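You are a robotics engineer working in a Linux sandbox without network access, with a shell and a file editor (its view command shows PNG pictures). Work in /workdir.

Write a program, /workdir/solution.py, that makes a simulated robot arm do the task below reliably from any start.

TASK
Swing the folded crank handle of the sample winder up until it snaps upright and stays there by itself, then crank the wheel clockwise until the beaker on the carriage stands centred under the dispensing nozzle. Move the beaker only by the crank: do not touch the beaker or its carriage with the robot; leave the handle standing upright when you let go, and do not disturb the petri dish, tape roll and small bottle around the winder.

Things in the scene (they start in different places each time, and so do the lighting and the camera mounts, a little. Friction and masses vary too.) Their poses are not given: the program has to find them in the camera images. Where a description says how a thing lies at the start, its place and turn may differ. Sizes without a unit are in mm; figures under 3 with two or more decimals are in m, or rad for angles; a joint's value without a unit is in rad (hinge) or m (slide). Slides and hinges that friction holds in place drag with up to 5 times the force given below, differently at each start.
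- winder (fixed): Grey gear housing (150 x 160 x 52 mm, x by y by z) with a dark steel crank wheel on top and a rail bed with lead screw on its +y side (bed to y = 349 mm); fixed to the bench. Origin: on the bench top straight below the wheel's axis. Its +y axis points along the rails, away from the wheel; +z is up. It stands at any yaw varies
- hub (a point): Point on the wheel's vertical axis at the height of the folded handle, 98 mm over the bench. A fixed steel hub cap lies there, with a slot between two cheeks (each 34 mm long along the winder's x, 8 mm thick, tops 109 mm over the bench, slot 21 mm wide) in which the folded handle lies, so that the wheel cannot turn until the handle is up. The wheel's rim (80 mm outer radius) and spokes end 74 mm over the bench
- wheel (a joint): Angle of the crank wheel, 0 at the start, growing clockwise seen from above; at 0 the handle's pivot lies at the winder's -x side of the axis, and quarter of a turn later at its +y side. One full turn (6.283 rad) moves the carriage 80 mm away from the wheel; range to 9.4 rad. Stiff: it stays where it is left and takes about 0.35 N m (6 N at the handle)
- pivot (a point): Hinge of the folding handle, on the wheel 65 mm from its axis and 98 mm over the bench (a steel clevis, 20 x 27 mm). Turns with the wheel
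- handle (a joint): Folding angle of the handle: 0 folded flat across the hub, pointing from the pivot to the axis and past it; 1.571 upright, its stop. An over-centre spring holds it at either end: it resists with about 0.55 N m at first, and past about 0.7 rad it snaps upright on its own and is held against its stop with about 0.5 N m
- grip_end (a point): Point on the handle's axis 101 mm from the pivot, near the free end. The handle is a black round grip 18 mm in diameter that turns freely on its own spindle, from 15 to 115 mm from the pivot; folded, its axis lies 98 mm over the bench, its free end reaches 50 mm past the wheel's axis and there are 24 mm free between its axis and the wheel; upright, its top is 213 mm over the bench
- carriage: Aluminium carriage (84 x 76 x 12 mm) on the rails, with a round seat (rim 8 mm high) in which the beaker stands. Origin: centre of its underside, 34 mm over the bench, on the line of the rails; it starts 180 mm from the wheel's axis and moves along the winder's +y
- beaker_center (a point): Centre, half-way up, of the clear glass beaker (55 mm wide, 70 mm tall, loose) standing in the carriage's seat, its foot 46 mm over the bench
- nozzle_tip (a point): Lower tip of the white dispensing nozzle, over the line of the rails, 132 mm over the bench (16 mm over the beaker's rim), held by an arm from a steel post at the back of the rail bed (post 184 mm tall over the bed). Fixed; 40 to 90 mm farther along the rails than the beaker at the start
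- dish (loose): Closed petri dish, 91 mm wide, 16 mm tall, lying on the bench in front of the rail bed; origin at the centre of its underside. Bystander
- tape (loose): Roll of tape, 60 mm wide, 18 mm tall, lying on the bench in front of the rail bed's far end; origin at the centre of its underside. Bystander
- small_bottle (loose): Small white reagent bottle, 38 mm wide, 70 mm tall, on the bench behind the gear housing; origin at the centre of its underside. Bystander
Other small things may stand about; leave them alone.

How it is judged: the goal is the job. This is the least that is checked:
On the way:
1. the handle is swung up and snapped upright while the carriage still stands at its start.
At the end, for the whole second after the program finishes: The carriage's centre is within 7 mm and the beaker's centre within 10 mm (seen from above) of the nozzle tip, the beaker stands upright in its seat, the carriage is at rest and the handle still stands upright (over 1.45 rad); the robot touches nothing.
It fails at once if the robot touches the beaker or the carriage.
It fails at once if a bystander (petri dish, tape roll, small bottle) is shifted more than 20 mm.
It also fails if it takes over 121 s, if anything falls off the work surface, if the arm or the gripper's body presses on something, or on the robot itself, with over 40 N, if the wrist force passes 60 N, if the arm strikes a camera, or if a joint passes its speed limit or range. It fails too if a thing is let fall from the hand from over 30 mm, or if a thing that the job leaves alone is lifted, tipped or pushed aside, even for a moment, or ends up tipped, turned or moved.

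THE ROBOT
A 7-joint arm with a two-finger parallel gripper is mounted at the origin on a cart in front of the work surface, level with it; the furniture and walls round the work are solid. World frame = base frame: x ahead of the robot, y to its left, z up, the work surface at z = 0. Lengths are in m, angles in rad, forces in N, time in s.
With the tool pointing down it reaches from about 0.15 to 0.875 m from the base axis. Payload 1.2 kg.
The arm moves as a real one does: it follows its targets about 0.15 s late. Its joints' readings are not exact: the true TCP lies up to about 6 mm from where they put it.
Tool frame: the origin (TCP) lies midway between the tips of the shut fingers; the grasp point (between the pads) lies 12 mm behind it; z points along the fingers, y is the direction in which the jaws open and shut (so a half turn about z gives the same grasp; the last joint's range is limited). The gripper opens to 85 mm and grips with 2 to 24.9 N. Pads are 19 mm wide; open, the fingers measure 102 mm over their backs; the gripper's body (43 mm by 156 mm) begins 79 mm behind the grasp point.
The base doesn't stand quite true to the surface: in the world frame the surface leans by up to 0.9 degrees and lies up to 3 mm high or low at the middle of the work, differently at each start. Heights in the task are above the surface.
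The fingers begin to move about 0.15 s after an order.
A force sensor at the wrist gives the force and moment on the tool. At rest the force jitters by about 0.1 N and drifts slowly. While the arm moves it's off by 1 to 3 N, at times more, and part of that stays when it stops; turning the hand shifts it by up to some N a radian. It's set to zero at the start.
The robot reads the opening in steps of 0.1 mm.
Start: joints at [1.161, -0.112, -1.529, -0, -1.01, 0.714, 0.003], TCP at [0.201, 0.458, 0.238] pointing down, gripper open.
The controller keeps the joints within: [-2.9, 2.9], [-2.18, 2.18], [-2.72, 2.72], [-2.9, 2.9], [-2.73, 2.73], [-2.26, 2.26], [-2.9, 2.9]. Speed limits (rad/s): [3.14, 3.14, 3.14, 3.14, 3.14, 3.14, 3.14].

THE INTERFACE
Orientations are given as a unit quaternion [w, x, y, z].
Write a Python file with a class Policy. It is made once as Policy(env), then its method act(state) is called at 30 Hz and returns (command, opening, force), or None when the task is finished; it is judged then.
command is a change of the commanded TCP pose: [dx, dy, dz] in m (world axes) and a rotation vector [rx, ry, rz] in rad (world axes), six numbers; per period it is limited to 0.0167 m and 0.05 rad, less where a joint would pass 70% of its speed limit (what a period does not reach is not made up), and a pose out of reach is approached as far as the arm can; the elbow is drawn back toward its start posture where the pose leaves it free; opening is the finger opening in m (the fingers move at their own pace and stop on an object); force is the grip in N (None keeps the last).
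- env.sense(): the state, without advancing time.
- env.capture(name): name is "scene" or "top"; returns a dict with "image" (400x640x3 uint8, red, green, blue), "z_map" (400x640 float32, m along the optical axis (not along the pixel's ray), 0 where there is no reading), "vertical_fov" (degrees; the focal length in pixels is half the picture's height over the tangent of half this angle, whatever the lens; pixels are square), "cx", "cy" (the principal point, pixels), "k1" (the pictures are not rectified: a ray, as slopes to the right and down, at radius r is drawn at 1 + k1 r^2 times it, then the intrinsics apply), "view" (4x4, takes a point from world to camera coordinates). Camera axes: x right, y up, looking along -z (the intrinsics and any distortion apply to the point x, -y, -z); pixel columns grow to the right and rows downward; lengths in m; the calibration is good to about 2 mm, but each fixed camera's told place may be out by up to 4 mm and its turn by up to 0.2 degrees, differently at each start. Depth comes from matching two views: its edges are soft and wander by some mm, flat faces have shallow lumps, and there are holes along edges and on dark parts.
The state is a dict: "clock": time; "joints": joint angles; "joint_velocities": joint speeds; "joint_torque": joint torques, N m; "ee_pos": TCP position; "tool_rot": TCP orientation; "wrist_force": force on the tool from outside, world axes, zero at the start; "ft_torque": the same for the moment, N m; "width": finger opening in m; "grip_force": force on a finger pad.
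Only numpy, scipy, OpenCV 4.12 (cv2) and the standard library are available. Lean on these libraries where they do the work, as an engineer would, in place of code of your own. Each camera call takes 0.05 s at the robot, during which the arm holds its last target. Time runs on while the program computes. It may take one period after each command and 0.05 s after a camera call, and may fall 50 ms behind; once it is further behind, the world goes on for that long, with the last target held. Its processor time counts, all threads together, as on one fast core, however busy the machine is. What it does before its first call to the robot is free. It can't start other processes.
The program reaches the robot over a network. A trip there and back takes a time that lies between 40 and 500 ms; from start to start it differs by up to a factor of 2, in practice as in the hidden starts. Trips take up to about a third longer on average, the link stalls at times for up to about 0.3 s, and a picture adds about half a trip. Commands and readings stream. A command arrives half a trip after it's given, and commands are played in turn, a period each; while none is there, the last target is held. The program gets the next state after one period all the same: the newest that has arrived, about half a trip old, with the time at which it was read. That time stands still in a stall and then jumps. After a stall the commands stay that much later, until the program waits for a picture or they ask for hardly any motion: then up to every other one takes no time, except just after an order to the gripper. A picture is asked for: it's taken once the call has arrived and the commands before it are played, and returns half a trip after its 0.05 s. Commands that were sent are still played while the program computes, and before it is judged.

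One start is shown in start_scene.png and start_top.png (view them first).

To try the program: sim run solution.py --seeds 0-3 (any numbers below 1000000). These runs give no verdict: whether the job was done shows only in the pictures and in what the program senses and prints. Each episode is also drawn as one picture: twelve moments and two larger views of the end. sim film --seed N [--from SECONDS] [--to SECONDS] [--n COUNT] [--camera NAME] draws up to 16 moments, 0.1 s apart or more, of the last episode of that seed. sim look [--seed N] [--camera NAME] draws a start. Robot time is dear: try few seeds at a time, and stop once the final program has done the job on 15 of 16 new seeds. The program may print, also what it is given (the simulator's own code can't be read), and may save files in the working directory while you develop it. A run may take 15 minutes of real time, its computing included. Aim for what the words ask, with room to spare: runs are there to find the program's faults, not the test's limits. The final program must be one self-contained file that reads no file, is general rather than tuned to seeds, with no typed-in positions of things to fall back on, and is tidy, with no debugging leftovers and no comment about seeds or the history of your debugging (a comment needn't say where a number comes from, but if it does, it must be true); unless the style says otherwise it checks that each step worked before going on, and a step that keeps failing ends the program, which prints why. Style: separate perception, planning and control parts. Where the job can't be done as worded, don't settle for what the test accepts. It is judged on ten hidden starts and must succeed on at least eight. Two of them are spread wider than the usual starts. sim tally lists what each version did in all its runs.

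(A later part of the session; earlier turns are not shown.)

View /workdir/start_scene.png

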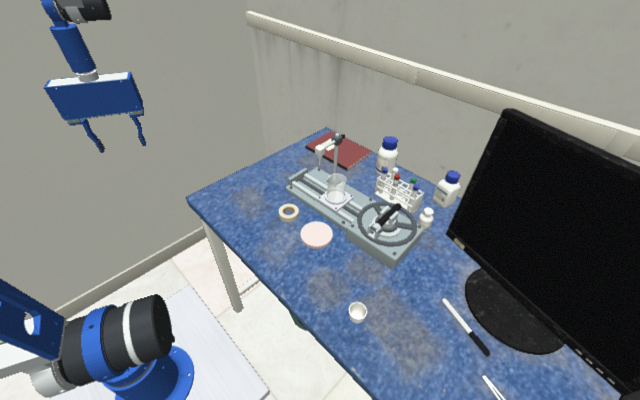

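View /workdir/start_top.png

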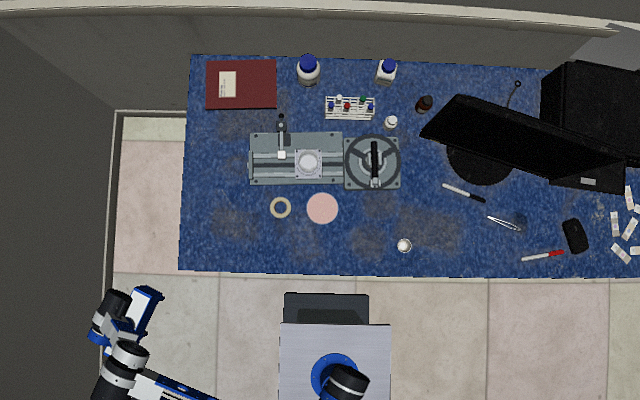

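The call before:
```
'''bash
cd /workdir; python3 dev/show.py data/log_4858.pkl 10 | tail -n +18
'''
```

```text
transit   9.36 [  -0.0   -0.0  128.0] [   2.9    2.3  136.5] F [  -1.3   -0.8   -0.2] M [  -0.2    0.1    0.1] w 18.1 g 0.0 re [  -0.2   -0.6   -0.2] j7 0.16
transit   9.67 [  -0.0   -0.0  128.0] [   3.3    2.4  133.1] F [  -1.1   -0.2    0.0] M [  -0.2    0.3    0.1] w 18.1 g 0.0 re [  -0.2   -0.7   -0.2] j7 0.16
transit   9.97 [  -0.0   -0.0  128.0] [   3.1    2.3  132.8] F [  -1.3   -0.2    0.0] M [  -0.2    0.2    0.1] w 18.1 g 0.0 re [  -0.2   -0.7   -0.2] j7 0.16
touch    10.35 [   0.0    0.0  125.6] [   3.2    2.3  132.7] F [  -1.4   -0.5    0.2] M [  -0.2    0.1   -0.0] w 18.1 g 0.0 re [  -0.2   -0.7   -0.2] j7 0.16
touch    10.68 [   0.1    0.0  122.9] [   3.1    2.3  132.4] F [  -1.4   -0.5    0.1] M [  -0.3    0.2    0.1] w 18.1 g 0.0 re [  -0.2   -0.6   -0.2] j7 0.16
touch    11.02 [   0.1    0.0  120.3] [   3.0    2.3  129.8] F [  -1.3   -0.3    0.2] M [  -0.3    0.2    0.1] w 18.1 g 0.0 re [  -0.2   -0.6   -0.2] j7 0.16
touch    11.35 [   0.1    0.0  117.6] [   3.1    2.3  127.2] F [  -1.1   -0.0   -0.1] M [  -0.3    0.2    0.1] w 18.1 g 0.0 re [  -0.2   -0.6   -0.2] j7 0.16
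touch    11.68 [   0.2    0.0  114.9] [   3.1    2.4  124.5] F [  -1.2   -0.7   -0.2] M [  -0.2    0.2    0.1] w 18.1 g 0.0 re [  -0.2   -0.6   -0.2] j7 0.16
touch    11.96 [   0.2    0.0  112.3] [   3.1    2.3  122.3] F [  -1.0   -0.5    0.3] M [  -0.2    0.2    0.1] w 18.1 g 0.0 re [  -0.2   -0.6   -0.2] j7 0.16
touch    12.35 [   0.2    0.0  109.6] [   3.2    2.3  119.2] F [  -0.9   -0.4    0.0] M [  -0.2    0.1    0.0] w 18.1 g 0.0 re [  -0.2   -0.6   -0.2] j7 0.16
touch    12.65 [   0.3    0.0  106.9] [   3.2    2.3  116.8] F [  -1.2   -0.1    0.5] M [  -0.2    0.2    0.0] w 18.1 g 0.0 re [  -0.2   -0.6   -0.2] j7 0.16
touch    13.01 [   0.3    0.0  104.3] [   3.3    2.4  113.9] F [  -1.2   -0.7    0.3] M [  -0.3    0.1   -0.0] w 18.1 g 0.0 re [  -0.2   -0.6   -0.2] j7 0.16
touch    13.35 [   0.3    0.0  102.1] [   3.4    2.3  113.0] F [  -3.0   -0.6    6.9] M [  -0.5    3.6    0.3] w 17.9 g 2.9 re [  -0.2   -0.7   -0.0] j7 0.15
touch    13.68 [   0.3    0.0  102.1] [   3.4    2.3  112.9] F [  -4.8   -1.3   12.5] M [  -0.8    6.7    0.5] w 17.9 g 5.2 re [  -0.2   -0.7   -0.0] j7 0.15
touch    14.03 [   0.3    0.0  102.1] [   3.4    2.3  112.8] F [  -5.5   -1.5   15.4] M [  -0.9    8.7    0.5] w 17.9 g 6.6 re [  -0.2   -0.7   -0.0] j7 0.15
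over     14.34 [   0.3    0.0  103.2] [   3.4    2.3  112.8] F [  -6.0   -1.3   15.6] M [  -0.8    8.8    0.5] w 17.9 g 6.6 re [  -0.2   -0.7   -0.0] j7 0.15
over     14.66 [   0.1    0.0  125.6] [   3.4    2.3  112.8] F [  -6.0   -1.4   15.5] M [  -0.9    8.7    0.4] w 17.9 g 6.6 re [  -0.2   -0.7   -0.0] j7 0.15
over     15.02 [   2.8   -0.0  133.8] [   3.4    2.3  113.0] F [  -3.2   -1.3    8.5] M [  -0.5    4.1    0.3] w 17.9 g 3.6 re [  -0.2   -0.7   -0.0] j7 0.15
over     15.34 [  23.7    0.0  133.8] [   2.5    2.2  129.7] F [  -0.9   -0.8   -0.5] M [  -0.2    0.1    0.0] w 18.1 g 0.0 re [  -0.2   -0.5   -0.2] j7 0.16
over     15.68 [  38.0   -0.0  133.8] [   8.7    3.1  139.6] F [  -1.6   -0.0   -0.7] M [  -0.2    0.2    0.1] w 36.4 g 0.0 re [  -0.2   -0.7   -0.1] j7 0.15
over     16.02 [  38.0   -0.0  125.7] [  29.2    4.5  138.7] F [  -1.1   -0.4    0.0] M [  -0.2    0.1    0.1] w 45.0 g 0.0 re [  -0.2   -0.6    0.0] j7 0.15
over     16.34 [  38.0    0.0  108.7] [  41.6    0.4  137.7] F [  -1.2   -0.3    0.1] M [  -0.2    0.1    0.1] w 45.0 g 0.0 re [  -0.1   -0.8   -0.4] j7 0.15
over     16.68 [  38.0   -0.0   94.0] [  42.6    2.2  128.8] F [  -0.9   -0.3    0.6] M [  -0.3    0.2    0.2] w 45.0 g 0.0 re [  -0.1   -0.8   -0.3] j7 0.15
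over     17.02 [  38.0   -0.0   90.8] [  40.9    2.5  109.8] F [  -0.9   -0.2    0.0] M [  -0.2    0.2    0.1] w 45.0 g 0.0 re [  -0.2   -0.6   -0.2] j7 0.15
over     17.34 [  38.0   -0.0   90.8] [  40.9    2.5   98.0] F [  -1.2   -0.8   -1.0] M [  -0.3    0.2    0.2] w 45.0 g 0.0 re [  -0.2   -0.6   -0.2] j7 0.15
over     17.68 [  38.0   -0.0   90.8] [  41.1    2.5   95.7] F [  -1.4   -0.5    0.0] M [  -0.3    0.3    0.1] w 45.0 g 0.0 re [  -0.2   -0.6   -0.2] j7 0.15
close    18.01 [  38.0   -0.0   90.8] [  41.1    2.5   95.6] F [  -1.2   -0.2    0.0] M [  -0.3    0.2    0.1] w 45.0 g 0.0 re [  -0.2   -0.6   -0.2] j7 0.15
close    18.30 [  38.0   -0.0   90.8] [  41.1    2.4   95.5] F [  -1.2   -0.2    0.0] M [  -0.2    0.2    0.1] w 45.0 g 0.0 re [  -0.2   -0.6   -0.2] j7 0.15
close    18.68 [  38.0   -0.0   90.8] [  41.1   -1.5   95.4] F [  -1.3   -4.3    0.6] M [  -6.2    0.7    0.3] w 23.5 g 1.5 re [  -0.6   -0.6   -0.2] j7 0.15
close    19.02 [  38.0   -0.0   90.8] [  41.2   -4.2   95.3] F [  -1.5   -4.3    0.1] M [  -7.3    0.9    0.5] w 17.6 g 19.9 re [  -0.8   -0.6   -0.3] j7 0.14
close    19.33 [  38.0   -0.0   90.8] [  41.1   -4.1   95.3] F [  -1.3   -6.2    0.4] M [ -10.7    0.4    0.8] w 17.6 g 20.0 re [  -0.7   -0.6   -0.3] j7 0.14
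close    19.67 [  38.0   -0.0   90.8] [  41.2   -4.0   95.3] F [  -1.3   -6.1    0.2] M [ -10.7    0.4    0.9] w 17.6 g 20.0 re [  -0.7   -0.6   -0.3] j7 0.14
swing    20.01 [  38.0   -0.0   91.0] [  41.2   -4.0   95.3] F [  -1.3   -5.9    0.2] M [ -10.7    0.4    1.0] w 17.6 g 20.0 re [  -0.7   -0.6   -0.3] j7 0.14
swing    20.33 [  38.0   -0.0   93.5] [  41.2   -4.0   95.3] F [  -1.3   -6.0    0.2] M [ -10.7    0.4    0.9] w 17.6 g 20.0 re [  -0.7   -0.6   -0.3] j7 0.14
swing    20.68 [  37.7   -0.0   98.5] [  41.2   -4.0   95.3] F [  -1.0   -6.0    0.4] M [ -10.6   -0.0    0.9] w 17.6 g 20.0 re [  -0.7   -0.6   -0.3] j7 0.14
swing    21.01 [  36.9   -0.0  105.7] [  41.2   -4.0   95.3] F [  -0.4   -6.0    0.3] M [ -10.5   -1.4    0.9] w 17.6 g 20.0 re [  -0.7   -0.6   -0.3] j7 0.14
swing    21.36 [  35.2    0.0  114.5] [  41.1   -4.1   96.1] F [   2.3   -5.7   -7.1] M [  -9.9   -6.3    1.0] w 17.6 g 20.0 re [  -0.7   -0.6   -0.3] j7 0.14
swing    21.68 [  32.3    0.0  124.6] [  40.7   -4.1  102.1] F [   3.0   -5.5   -7.2] M [  -9.6   -8.2    1.4] w 17.6 g 20.0 re [  -0.7   -0.6   -0.3] j7 0.14
swing    22.02 [  27.8   -0.0  135.4] [  39.4   -4.1  111.7] F [   2.4   -5.3   -6.9] M [  -9.4   -8.2    1.3] w 17.6 g 20.0 re [  -0.7   -0.7   -0.3] j7 0.14
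swing    22.33 [  21.7   -0.0  146.4] [  36.9   -4.1  121.7] F [   2.4   -4.9   -5.6] M [  -8.7   -8.0    1.4] w 17.6 g 20.0 re [  -0.7   -0.7   -0.3] j7 0.14
swing    22.68 [  13.9   -0.0  156.9] [  32.6   -4.1  133.5] F [   2.8   -5.1   -4.6] M [  -8.9   -7.7    1.2] w 17.6 g 20.0 re [  -0.7   -0.8   -0.4] j7 0.15
swing    22.98 [   4.8   -0.0  166.6] [  27.0   -4.1  144.4] F [   2.3   -4.8   -2.9] M [  -9.2   -7.0    1.0] w 17.6 g 20.0 re [  -0.7   -0.8   -0.4] j7 0.15
swing    23.36 [  -5.5   -0.0  174.8] [  17.9   -4.0  157.5] F [   0.5   -5.2   -1.5] M [  -9.3   -5.1    0.5] w 17.6 g 20.0 re [  -0.7   -0.8   -0.5] j7 0.15
swing    23.68 [ -16.2   -0.0  181.5] [   7.1   -4.0  168.8] F [  -1.1   -5.6   -1.1] M [  -9.7   -1.8    0.2] w 17.6 g 20.0 re [  -0.7   -0.4   -0.5] j7 0.15
swing    23.98 [ -27.0   -0.0  186.5] [  -3.3   -4.0  177.2] F [  -1.7   -4.6   -0.6] M [ -10.0   -0.0    0.1] w 17.6 g 20.0 re [  -0.7   -0.3   -0.6] j7 0.16
swing    24.34 [ -37.3    0.0  190.0] [ -15.5   -4.0  184.5] F [  -1.9   -6.6   -0.2] M [ -10.2    1.1    0.0] w 17.6 g 20.0 re [  -0.7   -0.2   -0.9] j7 0.17
swing    24.68 [ -46.4    0.0  192.1] [ -26.6   -4.0  189.3] F [  -3.0   -5.4   -0.8] M [ -10.3    1.5   -0.1] w 17.6 g 20.0 re [  -0.7   -0.1   -1.0] j7 0.17
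swing    24.98 [ -53.8   -0.0  193.2] [ -36.2   -3.9  192.3] F [  -2.8   -6.1   -1.0] M [ -10.1    1.8   -0.3] w 17.6 g 20.0 re [  -0.7   -0.1   -1.1] j7 0.18
swing    25.35 [ -59.3   -0.0  193.6] [ -46.9   -3.9  194.5] F [  -3.5   -6.0   -0.6] M [  -9.9    2.1   -0.4] w 17.6 g 20.0 re [  -0.8    0.0   -1.1] j7 0.18
swing    25.67 [ -62.3   -0.0  193.7] [ -54.2   -3.9  195.3] F [  -3.3   -5.9   -0.7] M [  -9.8    2.3   -0.4] w 17.6 g 20.0 re [  -0.8    0.1   -1.1] j7 0.18
swing    26.02 [ -62.9   -0.0  193.8] [ -59.8   -4.0  195.7] F [  -3.6   -6.0   -0.7] M [  -9.8    2.6   -0.2] w 17.6 g 20.0 re [  -0.8    0.1   -1.1] j7 0.19
swing    26.35 [ -62.9   -0.0  193.8] [ -62.5   -3.8  195.7] F [  -3.4   -5.8   -1.1] M [  -9.1    2.4   -0.2] w 17.6 g 20.0 re [  -0.8    0.1   -1.1] j7 0.19
swing    26.66 [ -62.9   -0.0  193.8] [ -62.5   -3.8  195.7] F [  -3.0   -5.7   -1.3] M [  -9.3    2.1   -0.3] w 17.6 g 20.0 re [  -0.8    0.1   -1.1] j7 0.19
open     27.00 [ -62.9   -0.0  193.8] [ -62.5   -3.7  195.7] F [  -3.0   -5.8   -1.1] M [  -9.2    2.1   -0.2] w 17.6 g 20.0 re [  -0.8    0.1   -1.1] j7 0.19
open     27.32 [ -62.9   -0.0  193.8] [ -62.5   -3.7  195.7] F [  -3.1   -5.7   -1.2] M [  -9.1    2.0   -0.3] w 17.6 g 20.0 re [  -0.8    0.1   -1.1] j7 0.19
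open     27.67 [ -62.9   -0.0  193.8] [ -60.7    4.6  196.6] F [  -0.8   -0.6    0.5] M [  -0.2    0.1    0.0] w 39.2 g 0.0 re [   0.1   -0.4   -0.4] j7 0.18
open     28.00 [ -62.9   -0.0  193.8] [ -61.2    6.9  197.6] F [  -1.2   -0.6    0.1] M [  -0.4    0.2   -0.0] w 59.9 g 0.0 re [   0.1   -0.5    0.1] j7 0.18
open     28.35 [ -62.9   -0.0  193.8] [ -61.1    7.0  197.8] F [  -1.0   -0.3    0.0] M [  -0.2    0.1    0.1] w 60.0 g 0.0 re [   0.2   -0.5    0.1] j7 0.18
open     29.98 [ -63.5   -0.0  188.4] [ -60.7    7.1  198.4] F [  -1.0   -0.4   -0.2] M [  -0.3    0.2    0.1] w 60.0 g 0.0 re [   0.2   -0.6    0.1] j7 0.18
open     30.28 [ -64.8   -0.0  178.7] [ -60.5    7.0  198.5] F [  -1.1   -0.3   -0.0] M [  -0.3    0.3    0.1] w 60.0 g 0.0 re [   0.2   -0.6    0.1] j7 0.18
open     30.66 [ -65.0   -0.0  176.8] [ -60.2    3.9  191.6] F [  -1.3   -0.3    0.1] M [  -0.2    0.2    0.2] w 60.0 g 0.0 re [  -0.1   -0.8   -0.1] j7 0.18
open     30.95 [ -65.0   -0.0  176.8] [ -61.8    2.4  183.0] F [  -0.9   -0.6   -0.3] M [  -0.2    0.3    0.1] w 60.0 g 0.0 re [  -0.1   -0.6   -0.2] j7 0.18
close2   31.32 [ -65.0   -0.0  176.8] [ -61.9    2.3  181.6] F [  -1.2   -0.1    0.3] M [  -0.3    0.3    0.1] w 60.0 g 0.0 re [  -0.2   -0.6   -0.2] j7 0.18
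close2   31.64 [ -65.0   -0.0  176.8] [ -62.0    2.2  181.5] F [  -1.2   -0.2    0.1] M [  -0.3    0.1    0.1] w 60.0 g 0.0 re [  -0.2   -0.6   -0.2] j7 0.18
close2   31.98 [ -65.0   -0.0  176.8] [ -61.9    2.2  181.5] F [  -1.1   -0.3    0.1] M [  -0.3    0.1    0.1] w 52.9 g 0.0 re [  -0.2   -0.6   -0.2] j7 0.18
close2   32.31 [ -65.0   -0.0  176.8] [ -61.3   -4.0  181.5] F [  -1.1   -4.4   -0.4] M [  -8.9   -0.5   -0.1] w 17.6 g 24.9 re [  -0.7   -0.7   -0.6] j7 0.18
close2   32.64 [ -65.0   -0.0  176.8] [ -61.3   -3.5  181.5] F [  -0.7   -5.5    0.0] M [ -10.4   -0.7   -0.3] w 17.6 g 24.9 re [  -0.6   -0.7   -0.7] j7 0.18
close2   32.98 [ -65.0   -0.0  176.8] [ -61.3   -3.4  181.5] F [  -0.6   -5.8    0.1] M [ -10.4   -0.8   -0.3] w 17.6 g 24.9 re [  -0.6   -0.7   -0.7] j7 0.18
crank    33.32 [ -65.0    0.0  176.8] [ -61.3   -3.4  181.5] F [  -0.8   -5.7   -0.2] M [ -10.3   -0.6   -0.2] w 17.6 g 24.9 re [  -0.6   -0.7   -0.7] j7 0.18
crank    33.64 [ -65.0    1.4  176.8] [ -61.3   -3.4  181.5] F [  -1.0   -5.8    0.2] M [ -10.3   -0.7   -0.3] w 17.6 g 24.9 re [  -0.6   -0.7    0.6] j7 0.18
crank    33.96 [ -64.8    4.9  176.8] [ -61.3   -3.3  181.5] F [  -0.7   -5.9   -0.1] M [ -10.4   -0.6   -0.2] w 17.6 g 24.9 re [  -0.7   -0.7    3.5] j7 0.18
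crank    34.31 [ -64.2   10.2  176.8] [ -61.3   -1.4  181.5] F [  -0.6   -6.2   -1.0] M [ -10.6   -1.2   -0.2] w 17.6 g 24.9 re [  -0.7   -0.7    6.6] j7 0.21
crank    34.65 [ -62.7   17.0  176.8] [ -61.0    2.7  181.4] F [   0.0   -6.1    0.4] M [ -11.2   -1.7   -0.3] w 17.6 g 24.9 re [  -0.8   -0.8    9.3] j7 0.29
crank    34.98 [ -60.1   24.8  176.8] [ -60.3    8.2  181.4] F [  -0.1   -6.4    3.4] M [ -11.8   -1.9   -0.3] w 17.6 g 24.9 re [  -0.9   -0.8   11.5] j7 0.39
crank    35.32 [ -56.0   33.0  176.8] [ -58.8   14.9  181.4] F [   0.7   -6.5    2.7] M [ -12.3   -1.7   -0.2] w 17.6 g 24.9 re [  -1.0   -0.7   13.3] j7 0.51
crank    35.64 [ -50.2   41.3  176.8] [ -56.3   22.2  181.3] F [  -0.1   -6.6    3.7] M [ -12.7   -1.3   -0.2] w 17.6 g 24.9 re [  -1.1   -0.6   14.9] j7 0.66
crank    35.98 [ -42.9   48.9  176.8] [ -52.4   30.3  181.3] F [  -1.6   -6.7    4.5] M [ -13.3   -0.4   -0.1] w 17.6 g 24.9 re [  -1.2   -0.4   15.7] j7 0.82
crank    36.32 [ -34.2   55.3  176.8] [ -47.2   38.2  181.3] F [  -1.4   -6.8    3.7] M [ -13.3    0.9   -0.1] w 17.6 g 24.9 re [  -1.3   -0.1   16.3] j7 0.99
crank    36.63 [ -24.6   60.2  176.8] [ -41.3   44.9  181.3] F [  -3.5   -6.4    5.0] M [ -12.9    2.3   -0.1] w 17.6 g 24.9 re [  -1.3    0.1   17.2] j7 1.15
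crank    36.98 [ -14.6   63.3  176.8] [ -33.8   51.4  181.2] F [  -4.9   -5.5    6.2] M [ -11.0    4.4   -0.0] w 17.6 g 24.9 re [  -1.3    0.4   16.9] j7 1.33
crank    37.31 [  -4.8   64.8  176.8] [ -25.3   56.7  181.2] F [  -5.3   -3.5    5.6] M [  -9.1    6.2   -0.1] w 17.6 g 24.9 re [  -1.3    0.7   16.2] j7 1.50
crank    37.65 [   4.2   64.9  176.8] [ -16.0   60.9  181.2] F [  -5.6   -2.7    6.2] M [  -7.6    7.5   -0.1] w 17.6 g 24.9 re [  -1.1    0.8   14.9] j7 1.66
crank    37.98 [  12.2   63.9  176.8] [  -7.0   63.4  181.3] F [  -6.9   -2.3    6.0] M [  -7.0    8.0    0.0] w 17.6 g 24.9 re [  -1.1    1.0   13.5] j7 1.81
crank    38.30 [  18.6   62.3  176.8] [   1.0   64.6  181.3] F [  -6.9   -1.7    6.6] M [  -4.9    8.8   -0.1] w 17.6 g 24.9 re [  -0.9    1.1   11.9] j7 1.93
crank    38.65 [  23.3   60.7  176.8] [   8.6   64.9  181.3] F [  -6.7   -0.2    6.1] M [  -4.5    9.0   -0.0] w 17.6 g 24.9 re [  -0.7    1.2    9.1] j7 2.05
crank    38.97 [  26.2   59.5  176.8] [  14.1   64.6  181.3] F [  -7.3   -0.9    6.6] M [  -4.7    9.0    0.1] w 17.6 g 24.9 re [  -0.5    1.3    6.5] j7 2.14
crank    39.31 [  27.0   59.1  176.8] [  18.5   64.1  181.3] F [  -7.6   -0.2    6.5] M [  -4.0    9.2    0.0] w 17.6 g 24.9 re [  -0.5    1.3    3.1] j7 2.21
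crank    39.65 [  27.0   59.1  176.8] [  20.9   63.6  181.3] F [  -6.6   -0.2    6.3] M [  -4.1    9.2    0.1] w 17.6 g 24.9 re [  -0.4    1.3    0.6] j7 2.25
crank    39.98 [  27.0   59.1  176.8] [  21.5   63.5  181.3] F [  -7.2   -0.3    6.3] M [  -4.2    9.3    0.0] w 17.6 g 24.9 re [  -0.4    1.3   -0.0] j7 2.26
open2    40.32 [  27.0   59.1  176.8] [  21.5   63.5  181.3] F [  -7.2   -0.4    6.5] M [  -4.1    9.3    0.1] w 17.6 g 24.9 re [  -0.4    1.3   -0.0] j7 2.26
open2    40.63 [  27.0   59.1  176.8] [  21.6   63.5  181.3] F [  -7.1   -0.3    6.4] M [  -4.1    9.3    0.1] w 17.6 g 24.9 re [  -0.4    1.3   -0.0] j7 2.26
open2    40.99 [  27.0   59.1  176.8] [  28.5   67.9  180.9] F [  -0.2    2.9    0.1] M [   1.1   -1.0    0.3] w 28.5 g 0.0 re [  -0.1    0.2    0.2] j7 2.26
open2    41.31 [  27.0   59.1  176.8] [  31.8   61.4  181.0] F [  -0.9    1.2    0.2] M [  -0.2    0.2    0.2] w 59.5 g 0.0 re [  -0.3    0.1   -0.2] j7 2.26
open2    41.64 [  27.0   59.1  176.8] [  32.0   61.3  181.6] F [  -1.4    1.2   -0.2] M [  -0.1    0.1    0.3] w 60.0 g 0.0 re [  -0.4    0.1   -0.2] j7 2.26
open2    43.25 [  26.9   59.1  187.2] [  30.2   61.6  181.6] F [  -1.4    1.3    0.1] M [  -0.1    0.1    0.3] w 60.0 g 0.0 re [  -0.5    0.4   -0.2] j7 2.26
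open2    43.58 [  26.4   59.0  231.8] [  30.1   61.5  181.7] F [  -1.3    1.1   -0.0] M [  -0.1    0.1    0.3] w 60.0 g 0.0 re [  -0.5    0.4   -0.2] j7 2.26
open2    43.92 [  25.8   59.0  271.9] [  29.8   61.5  201.8] F [  -1.6    0.6    0.4] M [  -0.1    0.1    0.3] w 60.0 g 0.0 re [  -0.6    0.6   -0.2] j7 2.26
open2    44.25 [  25.8   59.0  276.8] [  29.6   61.5  248.8] F [  -1.9    0.9    0.1] M [  -0.1    0.1    0.3] w 60.0 g 0.0 re [  -0.5    0.4   -0.2] j7 2.26
open2    44.58 [  25.8   59.0  276.8] [  28.9   61.4  279.7] F [  -1.1    0.7    0.4] M [  -0.2    0.1    0.3] w 60.0 g 0.0 re [  -0.5    0.3   -0.2] j7 2.26
```

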